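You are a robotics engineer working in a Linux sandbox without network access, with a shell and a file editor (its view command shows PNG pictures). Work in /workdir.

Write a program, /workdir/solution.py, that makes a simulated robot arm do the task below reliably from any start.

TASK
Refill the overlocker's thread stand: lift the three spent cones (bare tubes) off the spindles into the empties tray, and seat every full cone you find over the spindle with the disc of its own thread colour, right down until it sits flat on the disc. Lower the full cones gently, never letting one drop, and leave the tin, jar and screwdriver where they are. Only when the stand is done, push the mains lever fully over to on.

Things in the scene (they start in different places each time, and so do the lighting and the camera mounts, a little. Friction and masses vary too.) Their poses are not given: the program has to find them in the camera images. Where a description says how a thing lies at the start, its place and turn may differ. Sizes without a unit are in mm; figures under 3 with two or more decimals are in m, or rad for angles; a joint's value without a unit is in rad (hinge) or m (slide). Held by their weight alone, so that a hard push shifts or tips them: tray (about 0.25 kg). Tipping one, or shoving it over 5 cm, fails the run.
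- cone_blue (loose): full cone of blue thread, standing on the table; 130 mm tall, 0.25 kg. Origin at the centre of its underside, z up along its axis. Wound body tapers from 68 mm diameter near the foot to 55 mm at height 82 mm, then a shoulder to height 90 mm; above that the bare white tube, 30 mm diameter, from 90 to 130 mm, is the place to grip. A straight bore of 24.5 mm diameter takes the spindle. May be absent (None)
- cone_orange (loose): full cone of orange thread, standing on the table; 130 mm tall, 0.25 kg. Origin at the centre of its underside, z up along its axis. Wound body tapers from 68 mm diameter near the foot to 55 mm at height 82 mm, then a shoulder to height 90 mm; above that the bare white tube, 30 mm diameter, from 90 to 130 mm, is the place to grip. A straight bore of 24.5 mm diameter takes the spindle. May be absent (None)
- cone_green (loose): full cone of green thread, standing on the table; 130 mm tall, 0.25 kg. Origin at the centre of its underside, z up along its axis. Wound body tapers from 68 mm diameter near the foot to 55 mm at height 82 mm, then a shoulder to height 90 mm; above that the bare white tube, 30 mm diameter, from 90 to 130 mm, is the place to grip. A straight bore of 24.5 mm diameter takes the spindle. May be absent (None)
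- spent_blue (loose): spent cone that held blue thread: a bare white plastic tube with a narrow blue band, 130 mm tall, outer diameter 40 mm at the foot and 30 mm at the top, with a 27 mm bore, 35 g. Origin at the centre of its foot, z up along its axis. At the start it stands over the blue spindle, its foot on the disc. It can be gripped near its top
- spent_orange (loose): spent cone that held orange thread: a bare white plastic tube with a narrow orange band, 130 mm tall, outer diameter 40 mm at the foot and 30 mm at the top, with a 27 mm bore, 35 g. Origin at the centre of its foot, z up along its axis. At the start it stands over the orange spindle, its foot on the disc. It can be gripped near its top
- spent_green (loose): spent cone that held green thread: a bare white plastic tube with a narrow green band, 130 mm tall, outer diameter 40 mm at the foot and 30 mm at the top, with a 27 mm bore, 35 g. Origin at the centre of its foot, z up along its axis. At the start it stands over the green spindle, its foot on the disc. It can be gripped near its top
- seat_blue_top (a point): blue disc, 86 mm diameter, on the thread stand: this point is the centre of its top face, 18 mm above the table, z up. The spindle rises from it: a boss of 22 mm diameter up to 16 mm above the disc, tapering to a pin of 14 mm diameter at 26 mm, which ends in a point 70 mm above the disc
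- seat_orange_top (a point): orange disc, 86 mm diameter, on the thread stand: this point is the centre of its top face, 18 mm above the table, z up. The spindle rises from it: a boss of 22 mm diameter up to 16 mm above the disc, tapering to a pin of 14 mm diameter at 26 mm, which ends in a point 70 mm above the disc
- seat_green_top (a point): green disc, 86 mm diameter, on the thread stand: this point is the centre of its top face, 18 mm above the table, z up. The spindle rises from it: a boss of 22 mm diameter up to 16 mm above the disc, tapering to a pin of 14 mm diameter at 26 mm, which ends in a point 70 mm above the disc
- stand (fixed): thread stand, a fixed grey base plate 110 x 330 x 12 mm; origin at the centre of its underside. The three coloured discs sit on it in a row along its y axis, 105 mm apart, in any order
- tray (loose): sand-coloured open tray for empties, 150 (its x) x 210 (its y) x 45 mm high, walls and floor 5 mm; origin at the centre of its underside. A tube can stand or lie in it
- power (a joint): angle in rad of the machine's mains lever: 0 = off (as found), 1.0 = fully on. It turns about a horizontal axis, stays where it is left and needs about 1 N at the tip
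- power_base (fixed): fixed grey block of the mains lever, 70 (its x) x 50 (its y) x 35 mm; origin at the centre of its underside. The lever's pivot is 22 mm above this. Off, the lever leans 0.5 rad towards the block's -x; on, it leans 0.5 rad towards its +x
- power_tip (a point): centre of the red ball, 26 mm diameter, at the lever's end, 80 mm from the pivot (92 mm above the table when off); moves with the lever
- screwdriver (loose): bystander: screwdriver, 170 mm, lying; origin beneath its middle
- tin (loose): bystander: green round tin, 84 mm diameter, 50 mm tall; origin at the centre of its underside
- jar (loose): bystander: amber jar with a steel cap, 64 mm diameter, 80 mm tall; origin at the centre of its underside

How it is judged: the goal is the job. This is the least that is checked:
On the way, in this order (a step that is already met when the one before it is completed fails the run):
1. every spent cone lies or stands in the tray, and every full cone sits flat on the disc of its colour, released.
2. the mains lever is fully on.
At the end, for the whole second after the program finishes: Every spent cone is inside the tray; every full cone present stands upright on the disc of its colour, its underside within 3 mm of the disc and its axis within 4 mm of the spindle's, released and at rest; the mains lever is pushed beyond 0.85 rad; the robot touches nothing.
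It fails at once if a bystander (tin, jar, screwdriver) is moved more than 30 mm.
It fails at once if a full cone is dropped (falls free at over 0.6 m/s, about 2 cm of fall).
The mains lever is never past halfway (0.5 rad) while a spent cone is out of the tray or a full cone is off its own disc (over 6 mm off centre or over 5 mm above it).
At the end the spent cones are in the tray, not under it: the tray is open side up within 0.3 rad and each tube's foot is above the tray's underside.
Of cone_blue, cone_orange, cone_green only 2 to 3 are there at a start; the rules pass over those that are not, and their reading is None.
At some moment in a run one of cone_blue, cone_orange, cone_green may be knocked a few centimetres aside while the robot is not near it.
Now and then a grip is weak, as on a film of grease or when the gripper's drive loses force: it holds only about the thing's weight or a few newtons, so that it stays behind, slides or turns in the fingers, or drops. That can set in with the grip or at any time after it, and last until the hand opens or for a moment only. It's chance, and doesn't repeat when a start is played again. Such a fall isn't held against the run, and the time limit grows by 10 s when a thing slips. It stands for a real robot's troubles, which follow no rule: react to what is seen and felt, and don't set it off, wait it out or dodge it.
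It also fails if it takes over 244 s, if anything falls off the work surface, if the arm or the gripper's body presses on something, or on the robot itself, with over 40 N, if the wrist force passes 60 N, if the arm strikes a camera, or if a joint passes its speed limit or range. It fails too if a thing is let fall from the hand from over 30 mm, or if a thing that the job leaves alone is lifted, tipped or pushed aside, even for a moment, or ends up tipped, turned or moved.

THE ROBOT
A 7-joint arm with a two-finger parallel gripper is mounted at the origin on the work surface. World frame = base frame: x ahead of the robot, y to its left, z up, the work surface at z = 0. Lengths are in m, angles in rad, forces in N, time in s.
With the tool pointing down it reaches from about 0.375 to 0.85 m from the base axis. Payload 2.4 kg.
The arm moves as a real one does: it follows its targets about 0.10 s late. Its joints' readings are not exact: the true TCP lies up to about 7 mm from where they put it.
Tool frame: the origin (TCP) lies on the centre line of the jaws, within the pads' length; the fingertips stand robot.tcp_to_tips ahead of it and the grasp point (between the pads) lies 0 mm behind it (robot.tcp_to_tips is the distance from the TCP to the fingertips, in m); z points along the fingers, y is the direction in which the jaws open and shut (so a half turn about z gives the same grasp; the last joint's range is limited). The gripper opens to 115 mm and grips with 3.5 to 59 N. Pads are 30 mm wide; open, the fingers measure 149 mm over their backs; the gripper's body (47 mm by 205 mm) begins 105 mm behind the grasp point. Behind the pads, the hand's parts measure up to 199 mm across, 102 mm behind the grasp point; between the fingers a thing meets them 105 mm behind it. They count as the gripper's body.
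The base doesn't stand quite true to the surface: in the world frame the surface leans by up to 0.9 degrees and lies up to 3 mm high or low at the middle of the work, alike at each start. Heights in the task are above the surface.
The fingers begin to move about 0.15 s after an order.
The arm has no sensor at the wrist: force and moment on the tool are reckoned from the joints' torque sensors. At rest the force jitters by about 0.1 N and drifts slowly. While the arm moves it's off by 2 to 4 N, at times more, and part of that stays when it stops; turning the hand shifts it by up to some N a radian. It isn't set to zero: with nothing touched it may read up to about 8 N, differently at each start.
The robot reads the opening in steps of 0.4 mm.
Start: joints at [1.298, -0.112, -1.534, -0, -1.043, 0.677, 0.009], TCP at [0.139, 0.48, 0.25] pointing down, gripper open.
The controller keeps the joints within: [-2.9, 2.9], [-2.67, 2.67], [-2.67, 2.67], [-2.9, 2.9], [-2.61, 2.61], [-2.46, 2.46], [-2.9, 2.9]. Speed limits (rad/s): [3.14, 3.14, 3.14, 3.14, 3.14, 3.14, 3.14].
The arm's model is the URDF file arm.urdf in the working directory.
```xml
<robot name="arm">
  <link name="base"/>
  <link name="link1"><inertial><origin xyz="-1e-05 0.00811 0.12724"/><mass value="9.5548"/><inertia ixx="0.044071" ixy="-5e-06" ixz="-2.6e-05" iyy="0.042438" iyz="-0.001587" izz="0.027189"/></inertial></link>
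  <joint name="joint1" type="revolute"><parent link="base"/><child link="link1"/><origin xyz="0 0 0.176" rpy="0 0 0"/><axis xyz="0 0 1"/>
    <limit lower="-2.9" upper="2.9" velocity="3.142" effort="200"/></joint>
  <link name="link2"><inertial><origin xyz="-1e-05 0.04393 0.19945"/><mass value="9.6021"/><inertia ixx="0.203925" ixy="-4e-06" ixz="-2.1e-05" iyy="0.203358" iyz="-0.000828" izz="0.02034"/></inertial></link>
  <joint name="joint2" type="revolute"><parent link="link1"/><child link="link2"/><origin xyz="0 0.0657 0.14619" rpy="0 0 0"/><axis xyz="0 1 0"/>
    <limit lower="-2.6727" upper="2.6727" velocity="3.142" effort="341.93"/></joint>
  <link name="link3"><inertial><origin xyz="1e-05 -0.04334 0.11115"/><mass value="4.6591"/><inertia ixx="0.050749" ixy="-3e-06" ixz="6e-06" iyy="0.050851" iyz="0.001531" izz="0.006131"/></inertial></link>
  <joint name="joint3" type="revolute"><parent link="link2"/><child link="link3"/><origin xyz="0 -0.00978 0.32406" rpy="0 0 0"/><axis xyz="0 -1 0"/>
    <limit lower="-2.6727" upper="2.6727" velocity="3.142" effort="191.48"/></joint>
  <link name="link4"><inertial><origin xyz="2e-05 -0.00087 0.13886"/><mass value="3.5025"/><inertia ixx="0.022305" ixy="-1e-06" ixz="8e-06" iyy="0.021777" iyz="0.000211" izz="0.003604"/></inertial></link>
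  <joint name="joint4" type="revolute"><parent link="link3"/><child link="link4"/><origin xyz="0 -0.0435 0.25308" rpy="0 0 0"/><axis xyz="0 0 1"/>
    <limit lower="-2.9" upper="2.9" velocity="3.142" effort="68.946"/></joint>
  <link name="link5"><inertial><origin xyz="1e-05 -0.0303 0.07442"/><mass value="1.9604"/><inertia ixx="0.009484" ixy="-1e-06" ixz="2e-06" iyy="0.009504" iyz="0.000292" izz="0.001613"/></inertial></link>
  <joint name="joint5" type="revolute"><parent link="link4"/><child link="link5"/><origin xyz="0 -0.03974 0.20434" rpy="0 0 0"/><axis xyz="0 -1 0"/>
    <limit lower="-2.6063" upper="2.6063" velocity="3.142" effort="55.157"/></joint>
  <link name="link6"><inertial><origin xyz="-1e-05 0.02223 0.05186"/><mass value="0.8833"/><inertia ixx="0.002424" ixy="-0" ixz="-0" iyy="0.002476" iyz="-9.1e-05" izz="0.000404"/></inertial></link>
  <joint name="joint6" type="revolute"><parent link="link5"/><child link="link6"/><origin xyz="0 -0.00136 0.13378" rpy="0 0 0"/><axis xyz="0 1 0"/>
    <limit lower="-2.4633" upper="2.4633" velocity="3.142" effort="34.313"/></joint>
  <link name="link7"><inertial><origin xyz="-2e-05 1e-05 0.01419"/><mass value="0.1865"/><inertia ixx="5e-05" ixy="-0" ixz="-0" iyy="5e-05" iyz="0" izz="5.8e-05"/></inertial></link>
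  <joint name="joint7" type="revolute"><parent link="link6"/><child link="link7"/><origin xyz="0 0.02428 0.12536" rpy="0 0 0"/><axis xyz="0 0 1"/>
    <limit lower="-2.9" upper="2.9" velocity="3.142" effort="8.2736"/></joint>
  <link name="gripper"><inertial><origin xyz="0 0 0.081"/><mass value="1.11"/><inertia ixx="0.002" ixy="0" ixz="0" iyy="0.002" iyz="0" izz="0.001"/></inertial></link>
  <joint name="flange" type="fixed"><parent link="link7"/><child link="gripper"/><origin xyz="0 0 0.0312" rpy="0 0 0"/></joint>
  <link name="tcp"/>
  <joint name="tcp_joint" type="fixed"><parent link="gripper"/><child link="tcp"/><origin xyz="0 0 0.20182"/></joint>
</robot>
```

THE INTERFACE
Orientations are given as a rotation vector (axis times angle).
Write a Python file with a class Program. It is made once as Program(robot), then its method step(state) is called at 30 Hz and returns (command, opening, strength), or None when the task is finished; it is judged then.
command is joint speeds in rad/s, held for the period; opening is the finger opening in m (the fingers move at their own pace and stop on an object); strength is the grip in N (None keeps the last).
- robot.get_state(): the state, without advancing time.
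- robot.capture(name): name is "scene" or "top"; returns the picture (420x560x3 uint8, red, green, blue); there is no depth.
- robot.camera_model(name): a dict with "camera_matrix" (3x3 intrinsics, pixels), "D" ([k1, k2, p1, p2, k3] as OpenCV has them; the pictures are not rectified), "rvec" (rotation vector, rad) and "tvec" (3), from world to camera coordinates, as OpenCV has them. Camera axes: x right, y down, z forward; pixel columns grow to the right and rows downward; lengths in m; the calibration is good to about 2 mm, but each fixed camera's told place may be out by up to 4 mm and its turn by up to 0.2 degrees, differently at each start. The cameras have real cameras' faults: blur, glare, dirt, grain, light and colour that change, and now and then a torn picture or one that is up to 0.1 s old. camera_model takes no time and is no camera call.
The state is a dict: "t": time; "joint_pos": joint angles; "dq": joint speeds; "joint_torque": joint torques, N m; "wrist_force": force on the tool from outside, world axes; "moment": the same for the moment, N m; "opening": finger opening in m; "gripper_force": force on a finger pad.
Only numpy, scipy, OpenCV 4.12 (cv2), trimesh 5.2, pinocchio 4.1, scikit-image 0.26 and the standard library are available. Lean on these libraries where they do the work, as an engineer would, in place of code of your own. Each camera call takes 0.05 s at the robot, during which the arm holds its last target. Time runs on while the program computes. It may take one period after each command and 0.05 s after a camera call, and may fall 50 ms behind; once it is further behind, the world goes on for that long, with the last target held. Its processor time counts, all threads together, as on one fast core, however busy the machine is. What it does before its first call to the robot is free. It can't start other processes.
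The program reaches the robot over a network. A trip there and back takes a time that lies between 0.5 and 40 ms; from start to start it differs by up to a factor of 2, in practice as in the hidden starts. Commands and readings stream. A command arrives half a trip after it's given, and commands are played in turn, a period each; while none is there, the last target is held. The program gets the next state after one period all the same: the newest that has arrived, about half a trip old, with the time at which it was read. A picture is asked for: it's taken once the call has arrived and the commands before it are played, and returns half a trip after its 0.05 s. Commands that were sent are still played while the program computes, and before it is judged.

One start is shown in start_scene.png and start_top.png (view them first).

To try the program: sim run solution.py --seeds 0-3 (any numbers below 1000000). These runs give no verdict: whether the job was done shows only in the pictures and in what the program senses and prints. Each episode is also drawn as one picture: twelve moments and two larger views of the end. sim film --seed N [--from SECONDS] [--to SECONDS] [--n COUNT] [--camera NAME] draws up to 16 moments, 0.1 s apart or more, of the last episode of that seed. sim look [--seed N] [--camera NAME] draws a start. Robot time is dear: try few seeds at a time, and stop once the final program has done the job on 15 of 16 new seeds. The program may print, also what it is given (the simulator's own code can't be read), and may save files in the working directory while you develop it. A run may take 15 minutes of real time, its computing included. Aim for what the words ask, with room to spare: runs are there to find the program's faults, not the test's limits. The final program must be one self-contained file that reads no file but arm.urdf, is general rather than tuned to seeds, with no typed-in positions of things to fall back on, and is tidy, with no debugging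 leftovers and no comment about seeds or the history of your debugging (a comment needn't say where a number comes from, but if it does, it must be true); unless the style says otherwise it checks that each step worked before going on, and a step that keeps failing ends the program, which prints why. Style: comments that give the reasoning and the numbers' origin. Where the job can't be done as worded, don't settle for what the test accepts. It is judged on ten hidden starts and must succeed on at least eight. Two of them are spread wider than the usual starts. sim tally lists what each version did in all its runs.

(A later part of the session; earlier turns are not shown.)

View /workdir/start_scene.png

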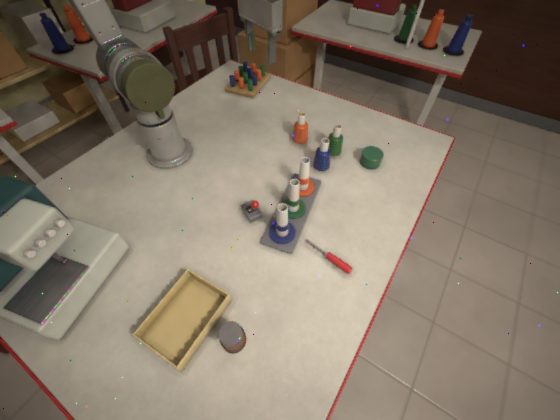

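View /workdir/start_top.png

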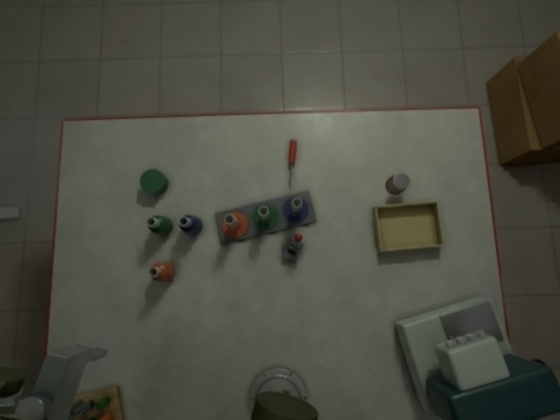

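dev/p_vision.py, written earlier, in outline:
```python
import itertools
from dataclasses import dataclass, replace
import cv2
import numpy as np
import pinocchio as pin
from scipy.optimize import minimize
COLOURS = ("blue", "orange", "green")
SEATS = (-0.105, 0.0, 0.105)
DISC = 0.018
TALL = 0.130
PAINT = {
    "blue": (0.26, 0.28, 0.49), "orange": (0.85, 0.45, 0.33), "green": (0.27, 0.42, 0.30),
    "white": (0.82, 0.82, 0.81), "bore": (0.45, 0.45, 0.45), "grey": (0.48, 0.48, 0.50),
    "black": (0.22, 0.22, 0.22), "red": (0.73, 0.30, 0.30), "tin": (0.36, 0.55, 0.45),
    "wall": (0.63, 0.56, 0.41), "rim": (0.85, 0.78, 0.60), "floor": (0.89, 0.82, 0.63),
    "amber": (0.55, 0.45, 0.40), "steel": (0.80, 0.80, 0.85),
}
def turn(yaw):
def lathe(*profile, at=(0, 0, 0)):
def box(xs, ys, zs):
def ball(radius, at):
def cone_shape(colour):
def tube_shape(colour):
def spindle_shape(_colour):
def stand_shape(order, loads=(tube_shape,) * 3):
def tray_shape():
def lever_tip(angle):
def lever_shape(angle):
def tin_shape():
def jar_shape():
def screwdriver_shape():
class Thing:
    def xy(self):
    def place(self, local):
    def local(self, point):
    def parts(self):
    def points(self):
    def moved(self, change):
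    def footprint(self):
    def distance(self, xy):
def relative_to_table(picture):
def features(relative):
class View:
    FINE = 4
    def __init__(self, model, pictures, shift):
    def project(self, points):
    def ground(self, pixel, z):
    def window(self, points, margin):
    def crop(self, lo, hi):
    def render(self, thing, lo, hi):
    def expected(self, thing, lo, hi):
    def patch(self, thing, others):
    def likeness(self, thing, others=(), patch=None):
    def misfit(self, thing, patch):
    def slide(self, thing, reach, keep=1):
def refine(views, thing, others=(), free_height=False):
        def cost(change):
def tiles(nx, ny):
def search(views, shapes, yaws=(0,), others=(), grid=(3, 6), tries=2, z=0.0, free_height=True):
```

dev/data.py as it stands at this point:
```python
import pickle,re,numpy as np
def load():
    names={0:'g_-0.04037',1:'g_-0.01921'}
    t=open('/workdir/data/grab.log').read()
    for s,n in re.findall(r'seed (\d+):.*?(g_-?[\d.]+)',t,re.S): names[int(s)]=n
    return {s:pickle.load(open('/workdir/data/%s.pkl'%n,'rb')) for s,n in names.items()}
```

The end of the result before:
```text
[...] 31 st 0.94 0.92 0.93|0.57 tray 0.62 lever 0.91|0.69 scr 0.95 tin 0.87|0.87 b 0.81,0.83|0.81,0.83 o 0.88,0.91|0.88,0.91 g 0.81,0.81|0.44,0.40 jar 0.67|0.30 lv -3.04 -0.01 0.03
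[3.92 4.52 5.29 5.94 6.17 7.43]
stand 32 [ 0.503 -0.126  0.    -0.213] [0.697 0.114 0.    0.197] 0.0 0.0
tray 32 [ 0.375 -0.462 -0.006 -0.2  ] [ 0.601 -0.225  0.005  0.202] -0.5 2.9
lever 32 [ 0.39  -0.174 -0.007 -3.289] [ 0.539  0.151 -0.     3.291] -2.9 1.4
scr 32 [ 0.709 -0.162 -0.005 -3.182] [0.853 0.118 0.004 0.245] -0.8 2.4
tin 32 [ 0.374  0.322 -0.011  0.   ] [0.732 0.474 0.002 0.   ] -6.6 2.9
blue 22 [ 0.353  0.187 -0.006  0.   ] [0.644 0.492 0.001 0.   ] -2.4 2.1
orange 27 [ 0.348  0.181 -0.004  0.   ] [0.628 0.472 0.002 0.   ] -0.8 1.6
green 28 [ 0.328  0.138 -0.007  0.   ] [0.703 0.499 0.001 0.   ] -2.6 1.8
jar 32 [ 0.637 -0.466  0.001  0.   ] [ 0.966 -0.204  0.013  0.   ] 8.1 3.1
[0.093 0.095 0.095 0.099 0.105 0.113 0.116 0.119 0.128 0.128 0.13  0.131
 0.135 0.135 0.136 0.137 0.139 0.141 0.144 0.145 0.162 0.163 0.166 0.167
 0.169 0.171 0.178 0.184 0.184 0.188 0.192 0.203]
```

```bash
cd /workdir; cat >> dev/p_vision.py <<'E'


def sort_out(views, wanted, others):
    """Give each name its own place, clearest first, so that look-alikes cannot claim the same one."""
    candidates = [(name, hit) for name, shape in wanted.items() for hit in search(views, [shape], others=others, tries=3)]
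    found = {}
    while candidates:
        name, hit = max(candidates, key=lambda pair: pair[1].score)
        found[name] = hit
        around = [*others, *found.values()]
        candidates = [(n, replace(h, score=np.mean([view.likeness(h, around) for view in views])))
                      for n, h in candidates if n != name and hit.distance(h.xy) > .02]
    return found
E
cat > dev/t3.py <<'E'
import time,sys,pickle
from p_vision import *
from data import load
from multiprocessing import Pool
cv2.setNumThreads(1)
D=load()
def stats(v,t,oth):
    lo,hi,mask=p=v.patch(t,oth); seen=v.crop(lo,hi)[mask]
    if len(seen)<30: return 0,0
    r2=1-np.exp(v.misfit(t,p))/np.square(seen-seen.mean(0)).sum()
    cover=v.render(t,lo,hi)[0][mask]; cover=np.c_[cover,1-cover.sum(1)]
    P=np.linalg.solve(cover.T@cover+np.eye(cover.shape[1]),cover.T@seen)
    w=features(PAINT[t.shape[0][0]])[1:]
    return r2,(P[0]-P[-1])[1:]@w/(w@w)
def run(s):
    d=D[s]
    V=top,scene=[View(d[n+'_m'],d[n],np.zeros(3)) for n in ('top','scene')]
    R={};txt=''
    c=search(V[:1],[stand_shape(o) for o in itertools.permutations(COLOURS)],turns(12,np.pi),grid=(1,1),tries=1,free_height=False)[0]
    cs=[refine([v],c) for v in V]; mid=(cs[0].pose+cs[1].pose)/2
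    for v,c in zip(V,cs): v.centre[:2]+=(mid-c.pose)[:2]
    R['stand']=replace(c,pose=mid)
    for name,shape,yaws,grid,tr in [('tray',tray_shape(),turns(8,np.pi),(1,2),1),('lever',lever_shape(0),turns(12),(2,4),2),('scr',screwdriver_shape(),turns(16),(1,1),1)]:
        R[name]=search(V,[shape],yaws,list(R.values()),grid,tr)[0]
    F=sort_out(V,dict(tin=tin_shape(),jar=jar_shape(),**{c:cone_shape(c) for c in COLOURS}),list(R.values()))
    L=[]
    for k,t in F.items():
        oth=list(R.values())+[x for n,x in F.items() if n!=k and x.score>t.score]
        L.append((k,round(t.score,2),s,np.round([stats(v,t,oth) for v in V],2).T.tolist(),t.pose.round(3).tolist()))
    return L
if __name__=='__main__':
    out=sum(Pool(4).map(run,sorted(D)),[])
    for o in sorted(out,key=lambda o:o[1]):
        if o[1]<(.75 if o[0] in COLOURS else .65): print(*o)
E
cd dev; OMP_NUM_THREADS=1 python3 t3.py
```

```text
blue 0.06 21 [[0.31, 0.23], [0.04, -0.05]] [0.21, -0.568, -0.002, 0.0]
blue 0.11 29 [[0.29, 0.03], [-0.0, 0.0]] [0.386, 0.074, 0.0, 0.0]
blue 0.14 19 [[0.17, 0.04], [0.0, 0.0]] [0.768, -0.277, -0.001, 0.0]
blue 0.16 20 [[0.44, 0.08], [-0.0, -0.0]] [0.57, -0.63, 0.002, 0.0]
blue 0.17 27 [[0.3, 0.09], [-0.0, -0.0]] [0.314, -0.04, 0.001, 0.0]
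blue 0.18 14 [[0.24, 0.04], [0.0, 0.0]] [0.338, -0.074, 0.001, 0.0]
orange 0.23 3 [[0.09, 0.29], [0.05, 0.09]] [0.939, 0.617, 0.001, 0.0]
orange 0.26 16 [[0.16, 0.05], [0.06, 0.06]] [0.968, 0.08, -0.0, 0.0]
orange 0.27 22 [[0.18, 0.07], [0.04, 0.08]] [0.971, 0.308, 0.001, 0.0]
orange 0.28 24 [[0.13, 0.07], [0.06, 0.1]] [0.963, -0.252, -0.0, 0.0]
orange 0.3 6 [[0.21, 0.08], [0.09, 0.11]] [0.971, -0.0, 0.001, 0.0]
jar 0.33 25 [[0.41, 0.02], [0.38, 0.25]] [0.966, -0.204, 0.001, 0.0]
blue 0.45 2 [[0.65, 0.55], [0.38, -0.21]] [0.597, 0.19, -0.004, 0.0]
tin 0.47 3 [[0.58, 0.76], [0.23, -0.04]] [0.687, 0.403, -0.007, 0.0]
tin 0.49 29 [[0.61, 0.79], [0.25, 0.14]] [0.708, 0.434, -0.006, 0.0]
jar 0.51 15 [[0.85, 0.44], [0.25, 0.26]] [0.7, -0.441, 0.009, 0.0]
blue 0.56 3 [[0.65, 0.65], [0.16, 0.15]] [0.489, 0.376, -0.003, 0.0]
jar 0.56 30 [[0.77, 0.34], [0.28, 0.63]] [0.708, -0.41, 0.008, 0.0]
tin 0.57 2 [[0.61, 0.76], [0.14, 0.27]] [0.693, 0.426, -0.003, 0.0]
orange 0.6 0 [[0.57, 0.78], [0.21, 0.46]] [0.517, 0.292, 0.0, 0.0]
jar 0.6 12 [[0.81, 0.49], [0.55, 0.55]] [0.661, -0.381, 0.01, 0.0]
blue 0.61 22 [[0.63, 0.57], [0.5, 0.21]] [0.409, 0.317, -0.001, 0.0]
green 0.62 22 [[0.72, 0.72], [0.52, 0.07]] [0.523, 0.457, -0.003, 0.0]
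tin 0.62 22 [[0.73, 0.77], [0.16, 0.13]] [0.679, 0.412, -0.007, 0.0]
green 0.63 2 [[0.6, 0.69], [0.53, 0.32]] [0.503, 0.324, -0.004, 0.0]
green 0.64 10 [[0.6, 0.69], [0.25, 0.25]] [0.414, 0.384, -0.0, 0.0]
blue 0.65 0 [[0.63, 0.64], [0.23, 0.38]] [0.371, 0.418, -0.004, 0.0]
green 0.65 0 [[0.49, 0.48], [0.19, 0.42]] [0.576, 0.197, 0.0, 0.0]
green 0.67 3 [[0.6, 0.67], [0.53, 0.21]] [0.374, 0.33, -0.005, 0.0]
blue 0.69 9 [[0.56, 0.6], [0.44, 0.61]] [0.497, 0.35, -0.001, 0.0]
blue 0.69 13 [[0.69, 0.68], [0.32, 0.23]] [0.528, 0.206, -0.006, 0.0]
green 0.69 25 [[0.68, 0.64], [0.6, 0.95]] [0.504, 0.373, -0.002, 0.0]
green 0.7 18 [[0.62, 0.62], [0.49, 0.28]] [0.394, 0.165, -0.004, 0.0]
green 0.71 29 [[0.69, 0.72], [0.5, 0.23]] [0.579, 0.356, -0.006, 0.0]
green 0.73 1 [[0.63, 0.68], [0.35, 0.36]] [0.339, 0.32, -0.004, 0.0]
green 0.73 9 [[0.61, 0.35], [0.4, 0.43]] [0.49, 0.457, -0.003, 0.0]
green 0.74 17 [[0.7, 0.7], [0.36, 0.39]] [0.441, 0.357, -0.004, 0.0]
```

```bash
cd /workdir; cat > dev/p_task.py <<'E'


PERIOD = 1 / 30
START = np.array([1.298, -0.112, -1.534, 0.0, -1.043, 0.677, 0.009])
TRAVEL = 0.21
CARRY = 0.285


class Failed(Exception):
    pass


class Slipped(Exception):
    pass


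def jaw(yaw):
    return np.array([np.sin(yaw), -np.cos(yaw), 0.0])


class Arm:
    def __init__(self):
        self.model = pin.buildModelFromUrdf("arm.urdf")
        self.data = self.model.createData()
        self.frame = self.model.getFrameId("tcp")
        self.q = START.copy()
        hand = self.fk(START)
        self.home = np.r_[hand.translation, np.arctan2(hand.rotation[1, 0], hand.rotation[0, 0]), 0.0]
        self.pose = self.home.copy()
        self.opening, self.strength = 0.06, 10.0
        self.state = None
        self.holding = False

    def fk(self, q):
        pin.framesForwardKinematics(self.model, self.data, q)
        return self.data.oMf[self.frame].copy()

    def ik(self, pose, q):
        rotation = pin.rpy.rpyToMatrix(np.pi, float(pose[4]), float(pose[3]))
        for _ in range(4):
            hand = self.fk(q)
            error = np.r_[pose[:3] - hand.translation, pin.log3(rotation @ hand.rotation.T)]
            J = pin.computeFrameJacobian(self.model, self.data, q, self.frame, pin.LOCAL_WORLD_ALIGNED)
            inverse = J.T @ np.linalg.inv(J @ J.T + 1e-5 * np.eye(6))
            q = q + inverse @ error + 0.03 * (np.eye(7) - inverse @ J) @ ((START - q) * [0, 1, 1, 1, 1, 1, 0])
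        return q

    @property
    def tcp(self):
        return self.fk(self.state["joint_pos"]).translation

    @property
    def force(self):
        return np.array(self.state["wrist_force"])

    @property
    def gap(self):
        return self.state["opening"]

    def yaw_for(self, xy, yaw, period=np.pi):
        neutral = np.arctan2(xy[1], xy[0]) - np.pi
        return neutral + (yaw - neutral + period / 2) % period - period / 2

    def tick(self, pose=None):
        speed = np.zeros(7)
        if pose is not None:
            self.pose = np.array(pose, float)
            speed = (self.ik(self.pose, self.q) - self.q) / PERIOD
            speed /= max(1.0, np.abs(speed).max() / 2.4)
        self.q = self.q + speed * PERIOD
        yield speed, self.opening, self.strength
        if self.holding and self.gap < 0.02:
            self.holding = False
            raise Slipped

    def wait(self, seconds):
        forces = []
        for _ in range(round(seconds / PERIOD)):
            yield from self.tick()
            forces.append(self.force)
        return np.mean(forces[-4:], axis=0)

    def move(self, xy=None, z=None, yaw=None, tilt=None, speed=0.5, limit=None):
        start, goal = self.pose.copy(), self.pose.copy()
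        for index, value in ((slice(0, 2), xy), (2, z), (3, yaw), (4, tilt)):
            if value is not None:
                goal[index] = value
        length, angle = np.linalg.norm((goal - start)[:3]), np.abs(goal - start)[3:].max()
        duration = max(1.875 * length / speed, (5.77 * length / 1.5) ** .5, 1.875 * angle / 1.8, 0.2)
        steps, before = int(np.ceil(duration / PERIOD)), self.force
        for u in np.arange(1, steps + 1) / steps:
            yield from self.tick(start + (goal - start) * u ** 3 * (10 - 15 * u + 6 * u * u))
            if limit and np.linalg.norm(self.force - before) > limit:
                yield from self.back_off()
                return False
        return True

    def back_off(self):
        yield from self.tick(np.r_[self.pose[:2], self.tcp[2], self.pose[3:]])

    def settle(self, xy):
        yield from self.wait(0.3)
        yield from self.move(xy=self.pose[:2] + np.clip(xy - self.tcp[:2], -.003, .003))

    def lower(self, z, speed, rest, press=5.0, give=False):
        while self.pose[2] > z:
            push = self.force - rest
            if push[2] > press:
                return True
            side = np.linalg.norm(push[:2])
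            drift = push[:2] / side * min(0.004 * (side - 2.5), 0.015) if give and side > 2.5 else (0, 0)
            yield from self.tick(self.pose + PERIOD * np.r_[drift, -speed, 0, 0])
        return (yield from self.wait(0.2))[2] - rest[2] > press

    def open(self, width, speed=0.1):
        self.holding = False
        self.opening = self.gap
        while self.opening < width:
            self.opening = min(width, self.opening + speed * PERIOD)
            yield from self.tick()
        self.opening = width
        yield from self.fingers_at_rest()

    def close(self, strength, speed=0.06):
        self.strength, self.opening = strength, min(self.opening, self.gap)
        while self.opening > max(0.0, self.gap - 0.02):
            self.opening = max(0.0, self.opening - speed * PERIOD)
            yield from self.tick()
        self.opening = 0.0
        yield from self.fingers_at_rest()

    def fingers_at_rest(self):
        gaps = []
        while len(gaps) < 8 or (np.ptp(gaps[-5:]) > .0005 and len(gaps) < 60):
            yield from self.tick()
            gaps.append(self.gap)


class Program:
    def __init__(self, robot):
        cv2.setNumThreads(1)
        self.robot = robot
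        self.arm = Arm()
        self.shifts = {"top": np.zeros(3), "scene": np.zeros(3)}
        self.job = self.run()

    def step(self, state):
        self.arm.state = state
        try:
            return next(self.job, None)
        except Failed as reason:
            self.say(f"giving up: {reason}")
            return None

    def say(self, text):
        print(f"{self.arm.state['t']:6.1f} s  {text}")

    def look(self, names=("top", "scene")):
        pictures = [[self.robot.capture(name) for name in names] for _ in range(3)]
        return [View(self.robot.camera_model(name), shots, self.shifts[name]) for name, shots in zip(names, zip(*pictures))]

    def park_and_look(self):
        arm = self.arm
        yield from arm.move(z=max(arm.pose[2], TRAVEL))
        yield from arm.move(arm.home[:2], arm.home[2], arm.home[3], speed=0.8)
        yield from arm.wait(0.2)
        return self.look()

    def survey(self):
        views = self.look()
        orders = list(itertools.permutations(COLOURS))
        rough = search(views[:1], [stand_shape(o) for o in orders], turns(12, np.pi), grid=(1, 1), tries=1, free_height=False)[0]
        poses = [refine([view], rough).pose for view in views]
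        pose = np.mean(poses, axis=0)
        for name, view, own in zip(self.shifts, views, poses):
            self.shifts[name] = (pose - own)[:3]
            view.centre += self.shifts[name]
        self.order = max(orders, key=lambda o: sum(view.likeness(Thing(stand_shape(o), pose)) for view in views))
        self.stand = replace(rough, shape=stand_shape(self.order), pose=pose)
        self.tray = search(views, [tray_shape()], turns(8, np.pi), [self.stand], (1, 2), 1)[0]
        self.lever = search(views, [lever_shape(0)], turns(12), [self.stand, self.tray], (2, 4))[0]
        fixtures = [self.stand, self.tray, self.lever]
        screwdriver = search(views, [screwdriver_shape()], turns(16), fixtures, (1, 1), 1)[0]
        found = sort_out(views, dict(tin=tin_shape(), jar=jar_shape(), **{c: cone_shape(c) for c in COLOURS}), fixtures + [screwdriver])
        self.cones = {c: found[c] for c in COLOURS if c in found and found[c].score > 0.38}
        self.bystanders = [screwdriver] + [found[n] for n in ("tin", "jar") if n in found]
        self.say(f"discs {self.order}, cones {list(self.cones)} {self.shifts}")

    def seat(self, colour):
        return self.stand.place((0, SEATS[self.order.index(colour)], DISC))

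    def hover(self, xy, yaw, z=TRAVEL, speed=0.6):
        arm = self.arm
        if arm.pose[2] < z:
            yield from arm.move(z=z)
        yield from arm.move(xy, z, yaw, speed=speed)

    def feel_top(self, xy, z, yaw):
        arm = self.arm
        arm.opening = 0.0
        yield from self.hover(xy, yaw)
        tips = self.robot.tcp_to_tips
        yield from arm.move(z=z + tips + 0.018)
        rest = yield from arm.wait(0.3)
        if not (yield from arm.lower(z + tips - 0.018, 0.015, rest)):
            raise Failed("nothing there")
        height = arm.tcp[2] - tips
        yield from arm.move(z=arm.pose[2] + 0.012)
        return height

    def feel_spindle(self, colour):
        arm = self.arm
        seat = self.seat(colour)
        xy, yaw = seat[:2], arm.yaw_for(seat, self.stand.pose[3] + np.pi / 4, np.pi / 2)
        arm.opening = 0.046
        yield from self.hover(xy, yaw, z=arm.pose[2])
        yield from arm.move(z=seat[2] + 0.047, speed=0.25, limit=12)
        neutral = np.arctan2(xy[1], xy[0]) - np.pi
        other = yaw - np.sign(yaw - neutral) * np.pi / 2
        for y in (yaw, other, yaw):
            yield from arm.move(xy, yaw=y)
            rest = yield from arm.wait(0.3)
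            yield from arm.close(4.0)
            push = ((yield from arm.wait(0.15)) - rest) @ jaw(y)
            along = arm.tcp @ jaw(y) + np.sign(push) * max(arm.gap - 0.014, 0) / 2
            self.say(f"probe {colour} gap {arm.gap*1e3:.1f} push {push:.1f} corr {(along - xy @ jaw(y)[:2])*1e3:.1f} tcp {(arm.tcp[:2]-xy)*1e3}")
            xy = xy + jaw(y)[:2] * (along - xy @ jaw(y)[:2])
            yield from arm.open(0.04)
        yield from arm.move(z=TRAVEL)
        return xy

    def remove_tube(self, colour, slot):
        arm = self.arm
        seat = self.seat(colour)
        yaw = arm.yaw_for(seat, self.stand.pose[3] + np.pi / 2)
        arm.opening = 0.062
        if np.linalg.norm(arm.pose[:2] - seat[:2]) > .02:
            yield from self.hover(seat[:2], yaw)
        else:
            yield from arm.open(0.062)
        yield from arm.move(z=seat[2] + TALL - 0.018, speed=0.2, limit=12)
        rest = yield from arm.wait(0.2)
        yield from arm.close(12.0)
        self.say(f"tube {colour} gap {arm.gap*1e3:.1f} f {(arm.force-rest).round(1)} g {arm.state['gripper_force']:.1f}")
        arm.holding = True
        yield from arm.move(z=CARRY, speed=0.25)
        spot = self.tray.place((0, slot, 0.005))
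        yield from self.hover(spot[:2], arm.yaw_for(spot, self.tray.pose[3] + np.pi / 2), CARRY)
        yield from arm.move(z=spot[2] + TALL - 0.018 + 0.02, speed=0.3, limit=10)
        rest = yield from arm.wait(0.25)
        hit = yield from arm.lower(spot[2] + TALL - 0.018 - 0.015, 0.015, rest, press=4)
        self.say(f"tube set {hit} at {(arm.tcp[2]-spot[2]-TALL+.018)*1e3:.1f} gap {arm.gap*1e3:.1f}")
        yield from arm.open(0.055, 0.05)
        yield from arm.move(z=TRAVEL)

    def fit_cone(self, colour):
        arm = self.arm
        views = yield from self.park_and_look()
        others = [self.stand, self.lever, *self.bystanders, *[t for c, t in self.cones.items() if c != colour]]
        old = self.cones[colour]
        cone = search(views, [cone_shape(colour)], others=others, z=self.stand.pose[2])[0]
        self.say(f"cone {colour} {cone.pose.round(4)} moved {((cone.pose-old.pose)*1e3).round(1)} {cone.score:.2f}")
        seat = self.seat(colour)
        yaw = arm.yaw_for(cone.xy, self.stand.pose[3] + np.pi / 2)
        neutral = np.arctan2(cone.xy[1], cone.xy[0]) - np.pi
        arm.opening = 0.062
        yield from self.hover(cone.xy, yaw - np.sign(yaw - neutral) * np.pi / 2)
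        yield from arm.move(z=cone.pose[2] + 0.111, speed=0.2, limit=12)
        rest = yield from arm.wait(0.2)
        yield from arm.close(25.0)
        self.say(f"centre gap {arm.gap*1e3:.1f} f {(arm.force-rest).round(1)} g {arm.state['gripper_force']:.1f}")
        yield from arm.open(0.052, 0.05)
        yield from arm.move(yaw=yaw)
        rest = yield from arm.wait(0.2)
        yield from arm.close(35.0)
        self.say(f"grip gap {arm.gap*1e3:.1f} f {(arm.force-rest).round(1)} g {arm.state['gripper_force']:.1f}")
        hang = arm.tcp[2] - cone.pose[2]
        arm.holding = True
        yield from arm.move(z=CARRY, speed=0.3)
        yield from self.hover(seat[:2], arm.yaw_for(seat, yaw), CARRY, speed=0.4)
        yield from arm.move(z=seat[2] + hang + 0.085, speed=0.25, limit=10)
        yield from arm.settle(seat[:2])
        rest = yield from arm.wait(0.25)
        hit = yield from arm.lower(seat[2] + hang + 0.028, 0.035, rest, give=True, press=8)
        hit = hit or (yield from arm.lower(seat[2] + hang - 0.008, 0.015, rest, give=True, press=8))
        self.say(f"seat {hit} at {(arm.tcp[2]-seat[2]-hang)*1e3:.1f} xy {((arm.tcp-seat)[:2]*1e3).round(1)} f {(arm.force-rest).round(1)} gap {arm.gap*1e3:.1f}")
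        yield from arm.open(0.055, 0.05)
        yield from arm.move(z=TRAVEL)
        del self.cones[colour]

    def switch_on(self):
        arm = self.arm
        tip = self.lever.place(lever_tip(0))
        yaw = arm.yaw_for(tip, self.lever.pose[3])
        arm.opening = 0.055
        yield from self.hover(tip[:2], yaw)
        yield from arm.move(z=tip[2], speed=0.2, limit=12)
        rest = yield from arm.wait(0.25)
        yield from arm.close(6.0)
        self.say(f"ball gap {arm.gap*1e3:.1f} f {(arm.force-rest).round(1)}")
        side = 0.0
        for angle in np.arange(0, 1.12, 0.45 * PERIOD):
            push = arm.force - rest
            across = push @ jaw(yaw)
            side += PERIOD * 0.004 * (across - np.clip(across, -2, 2))
            yield from arm.tick(np.r_[self.lever.place(lever_tip(angle)) + side * jaw(yaw), yaw, 0])
        yield from arm.wait(0.2)
        self.say(f"ball gap {arm.gap*1e3:.1f} f {(arm.force-rest).round(1)} side {side*1e3:.1f}")
        yield from arm.open(0.05)
        views = yield from self.park_and_look()
        self.say(str([[round(v.likeness(replace(self.lever, shape=lever_shape(a))), 2) for a in (0, .7, .8, .9, 1, 1.1)] for v in views]))

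    def run(self):
        arm = self.arm
        self.survey()
        seat = self.seat(self.order[0])
        top = yield from self.feel_top(seat[:2], seat[2] + TALL, arm.yaw_for(seat, self.stand.pose[3] + np.pi / 2))
        self.shift_world(np.array([0, 0, top - seat[2] - TALL]))
        for colour, slot in zip(self.order, (-0.058, 0, 0.058)):
            yield from self.remove_tube(colour, slot)
        ends = []
        for colour in self.order[::2]:
            ends.append((yield from self.feel_spindle(colour)))
        self.shift_world(np.r_[np.mean(ends, axis=0) - self.stand.xy, 0])
        row = ends[1] - ends[0]
        self.say(f"row {np.linalg.norm(row):.4f} yaw {np.arctan2(-row[0], row[1]) - self.stand.pose[3]:.4f}")
        self.stand.pose[3] = np.arctan2(-row[0], row[1])
        for colour in list(self.cones):
            yield from self.fit_cone(colour)
        yield from self.switch_on()

    def shift_world(self, change):
        self.say(f"shift {change*1e3}")
        for shift in self.shifts.values():
            shift += change
        for thing in (self.stand, self.tray, self.lever, *self.bystanders, *self.cones.values()):
            thing.pose = thing.pose + np.r_[change, 0]
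E
cat > dev/p_log.py <<'E'


_P = Program
class Program(_P):
    def __init__(self, robot):
        super().__init__(robot); self._log=[]; self._pics=[]; self._said=[]
        self._name='data/log_%.5f.pkl'%robot.camera_model('top')['tvec'][0]
        print(self._name)
        cap=robot.capture
        outer=self
        class R:
            tcp_to_tips=robot.tcp_to_tips
            def camera_model(s,n): return robot.camera_model(n)
            def get_state(s): return robot.get_state()
            def capture(s,n):
                im=cap(n); outer._pics.append((outer.arm.state['t'],n,im)); return im
        self.robot=R(); self._n=0
    def _dump(self,pics):
        import pickle
        pickle.dump(self._log,open(self._name,'wb'))
        if pics: pickle.dump((self._pics,{n:self.robot.camera_model(n) for n in ('top','scene')},self.shifts),open(self._name+'p','wb'))
    def step(self,st):
        self._log.append(np.r_[st['t'],self.arm.pose,self.arm.fk(st['joint_pos']).translation,st['wrist_force'],st['opening'],st['gripper_force'],self.arm.strength,st['moment']].tolist())
        try: out=super().step(st)
        except Exception:
            import traceback; traceback.print_exc(file=__import__('sys').stdout); out=None
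        if out is None or len(self._log)%150==0: self._dump(out is None or len(self._pics)>self._n); self._n=len(self._pics)
        return out
E
cat dev/p_vision.py dev/p_task.py dev/p_log.py > dev/try.py; time sim run dev/try.py --seeds 0-1
```

```text
seed 0: ran (16.46 s, 4.65 s of it while the program computed)
  peaks (forces smoothed over 0.04 s; joint_speed as a share of its limit): {'wrist_N': 6.32, 'joint_speed': 0.39}
  printed:
    data/log_-0.04037.pkl
       0.0 s  discs ('blue', 'green', 'orange'), cones ['blue', 'orange', 'green'] {'top': array([-3.17235569e-03, -4.00081261e-05,  0.00000000e+00]), 'scene': array([3.17235569e-03, 4.00081261e-05, 0.00000000e+00])}
      10.8 s  shift [ 0.          0.         -4.62591117]
      13.6 s  tube blue gap 31.2 f [-0.2 -0.5 -0.4] g 12.0
    Traceback (most recent call last):
      File "/workdir/dev/try.py", line 659, in step
        try: out=super().step(st)
                 ~~~~~~~~~~~~^^^^
      File "/workdir/dev/try.py", line 448, in step
        return next(self.job, None)
      File "/workdir/dev/try.py", line 618, in run
        yield from self.remove_tube(colour, slot)
      File "/workdir/dev/try.py", line 546, in remove_tube
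        yield from self.hover(spot[:2], arm.yaw_for(spot, self.tray.pose[3] + np.pi / 2), CARRY)
      File "/workdir/dev/try.py", line 494, in hover
        yield from arm.move(xy, z, yaw, speed=speed)
      File "/workdir/dev/try.py", line 390, in move
        yield from self.tick(start + (goal - start) * u ** 3 * (10 - 15 * u + 6 * u * u))
      File "/workdir/dev/try.py", line 372, in tick
        raise Slipped
    program.Slipped
seed 1: ran (144.69 s, 5.31 s of it while the program computed)
  peaks (forces smoothed over 0.04 s; joint_speed as a share of its limit): {'wrist_N': 12.45, 'joint_speed': 0.66}
  printed:
    data/log_-0.01921.pkl
       0.0 s  discs ('orange', 'blue', 'green'), cones ['blue', 'orange', 'green'] {'top': array([ 0.0021978 , -0.00311594,  0.        ]), 'scene': array([-0.0021978 ,  0.00311594,  0.        ])}
      10.5 s  shift [ 0.          0.         -5.49260356]
      13.2 s  tube orange gap 31.2 f [-0.4  0.5  1.4] g 12.0
      18.3 s  tube set True at 0.5 gap 31.2
      23.5 s  tube blue gap 31.2 f [-0.1  1.2  0.7] g 12.0
      28.6 s  tube set True at 1.4 gap 31.2
      33.9 s  tube green gap 31.2 f [-0.2  0.1 -0.9] g 12.0
      39.2 s  tube set True at 1.9 gap 31.2
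      44.5 s  probe orange gap 14.0 push -4.2 corr -2.0 tcp [-0.69078729 -1.86372161]
      48.2 s  probe orange gap 14.0 push -2.1 corr -1.0 tcp [ 0.8487125  -0.54847475]
      51.9 s  probe orange gap 14.0 push 0.1 corr -0.1 tcp [-0.070205   -0.05566481]
      57.5 s  probe green gap 14.8 push -7.3 corr -2.7 tcp [-0.74673124 -2.22691458]
      61.2 s  probe green gap 14.0 push -1.2 corr -1.0 tcp [ 1.06025387 -0.20964963]
      64.9 s  probe green gap 14.0 push -1.1 corr -0.2 tcp [ 0.11975435 -0.30391691]
      66.4 s  shift [-0.5066452  -2.60826563  0.        ]
      66.4 s  row 0.2094 yaw 0.0030
      68.7 s  cone blue [ 0.4477  0.3297 -0.0089  0.    ] moved [-3.   6.4 -1.9  0. ] 0.58
      73.0 s  centre gap 29.6 f [-0.4 -0.7  0.8] g 25.0
      76.7 s  grip gap 29.2 f [ 0.4 -0.2 -0.5] g 35.0
      86.5 s  seat True at 0.2 xy [ 0.2 -0.4] f [-1.7  1.9  9. ] gap 29.2
      91.2 s  cone orange [ 0.4511  0.2606 -0.0068  0.    ] moved [-32.7  39.4  -2.3   0. ] 0.84
      95.5 s  centre gap 29.6 f [0.1 0.5 1. ] g 25.0
      99.2 s  grip gap 29.2 f [ 0.1 -0.4 -0.5] g 35.0
     108.7 s  seat True at 2.2 xy [ 0.4 -0.2] f [-0.9  1.9  8.2] gap 29.2
     113.4 s  cone green [ 0.3369  0.3181 -0.0102  0.    ] moved [-1.6  1.5 -2.3  0. ] 0.76
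     117.7 s  centre gap 29.6 f [0.9 1.8 0.1] g 25.0
     121.4 s  grip gap 29.2 f [0.1 0.3 1.1] g 35.0
     131.3 s  seat True at -2.4 xy [ 0.3 -0. ] f [-1.9  1.9  9.1] gap 29.2
     137.0 s  ball gap 25.4 f [-1.5  6.2  0. ]
     139.7 s  ball gap 25.4 f [ 3.6  4.2 10.5] side 5.7
     142.8 s  [[0.23, 0.36, 0.62, 0.85, 0.87, 0.71], [0.39, 0.42, 0.57, 0.73, 0.73, 0.6]]
seed 0 drawn, picture: /workdir/pics/film_36_0.png
seed 1 drawn, picture: /workdir/pics/film_36_1.png
2 run

real	3m14.121s
user	0m0.044s
sys	0m0.015s
```

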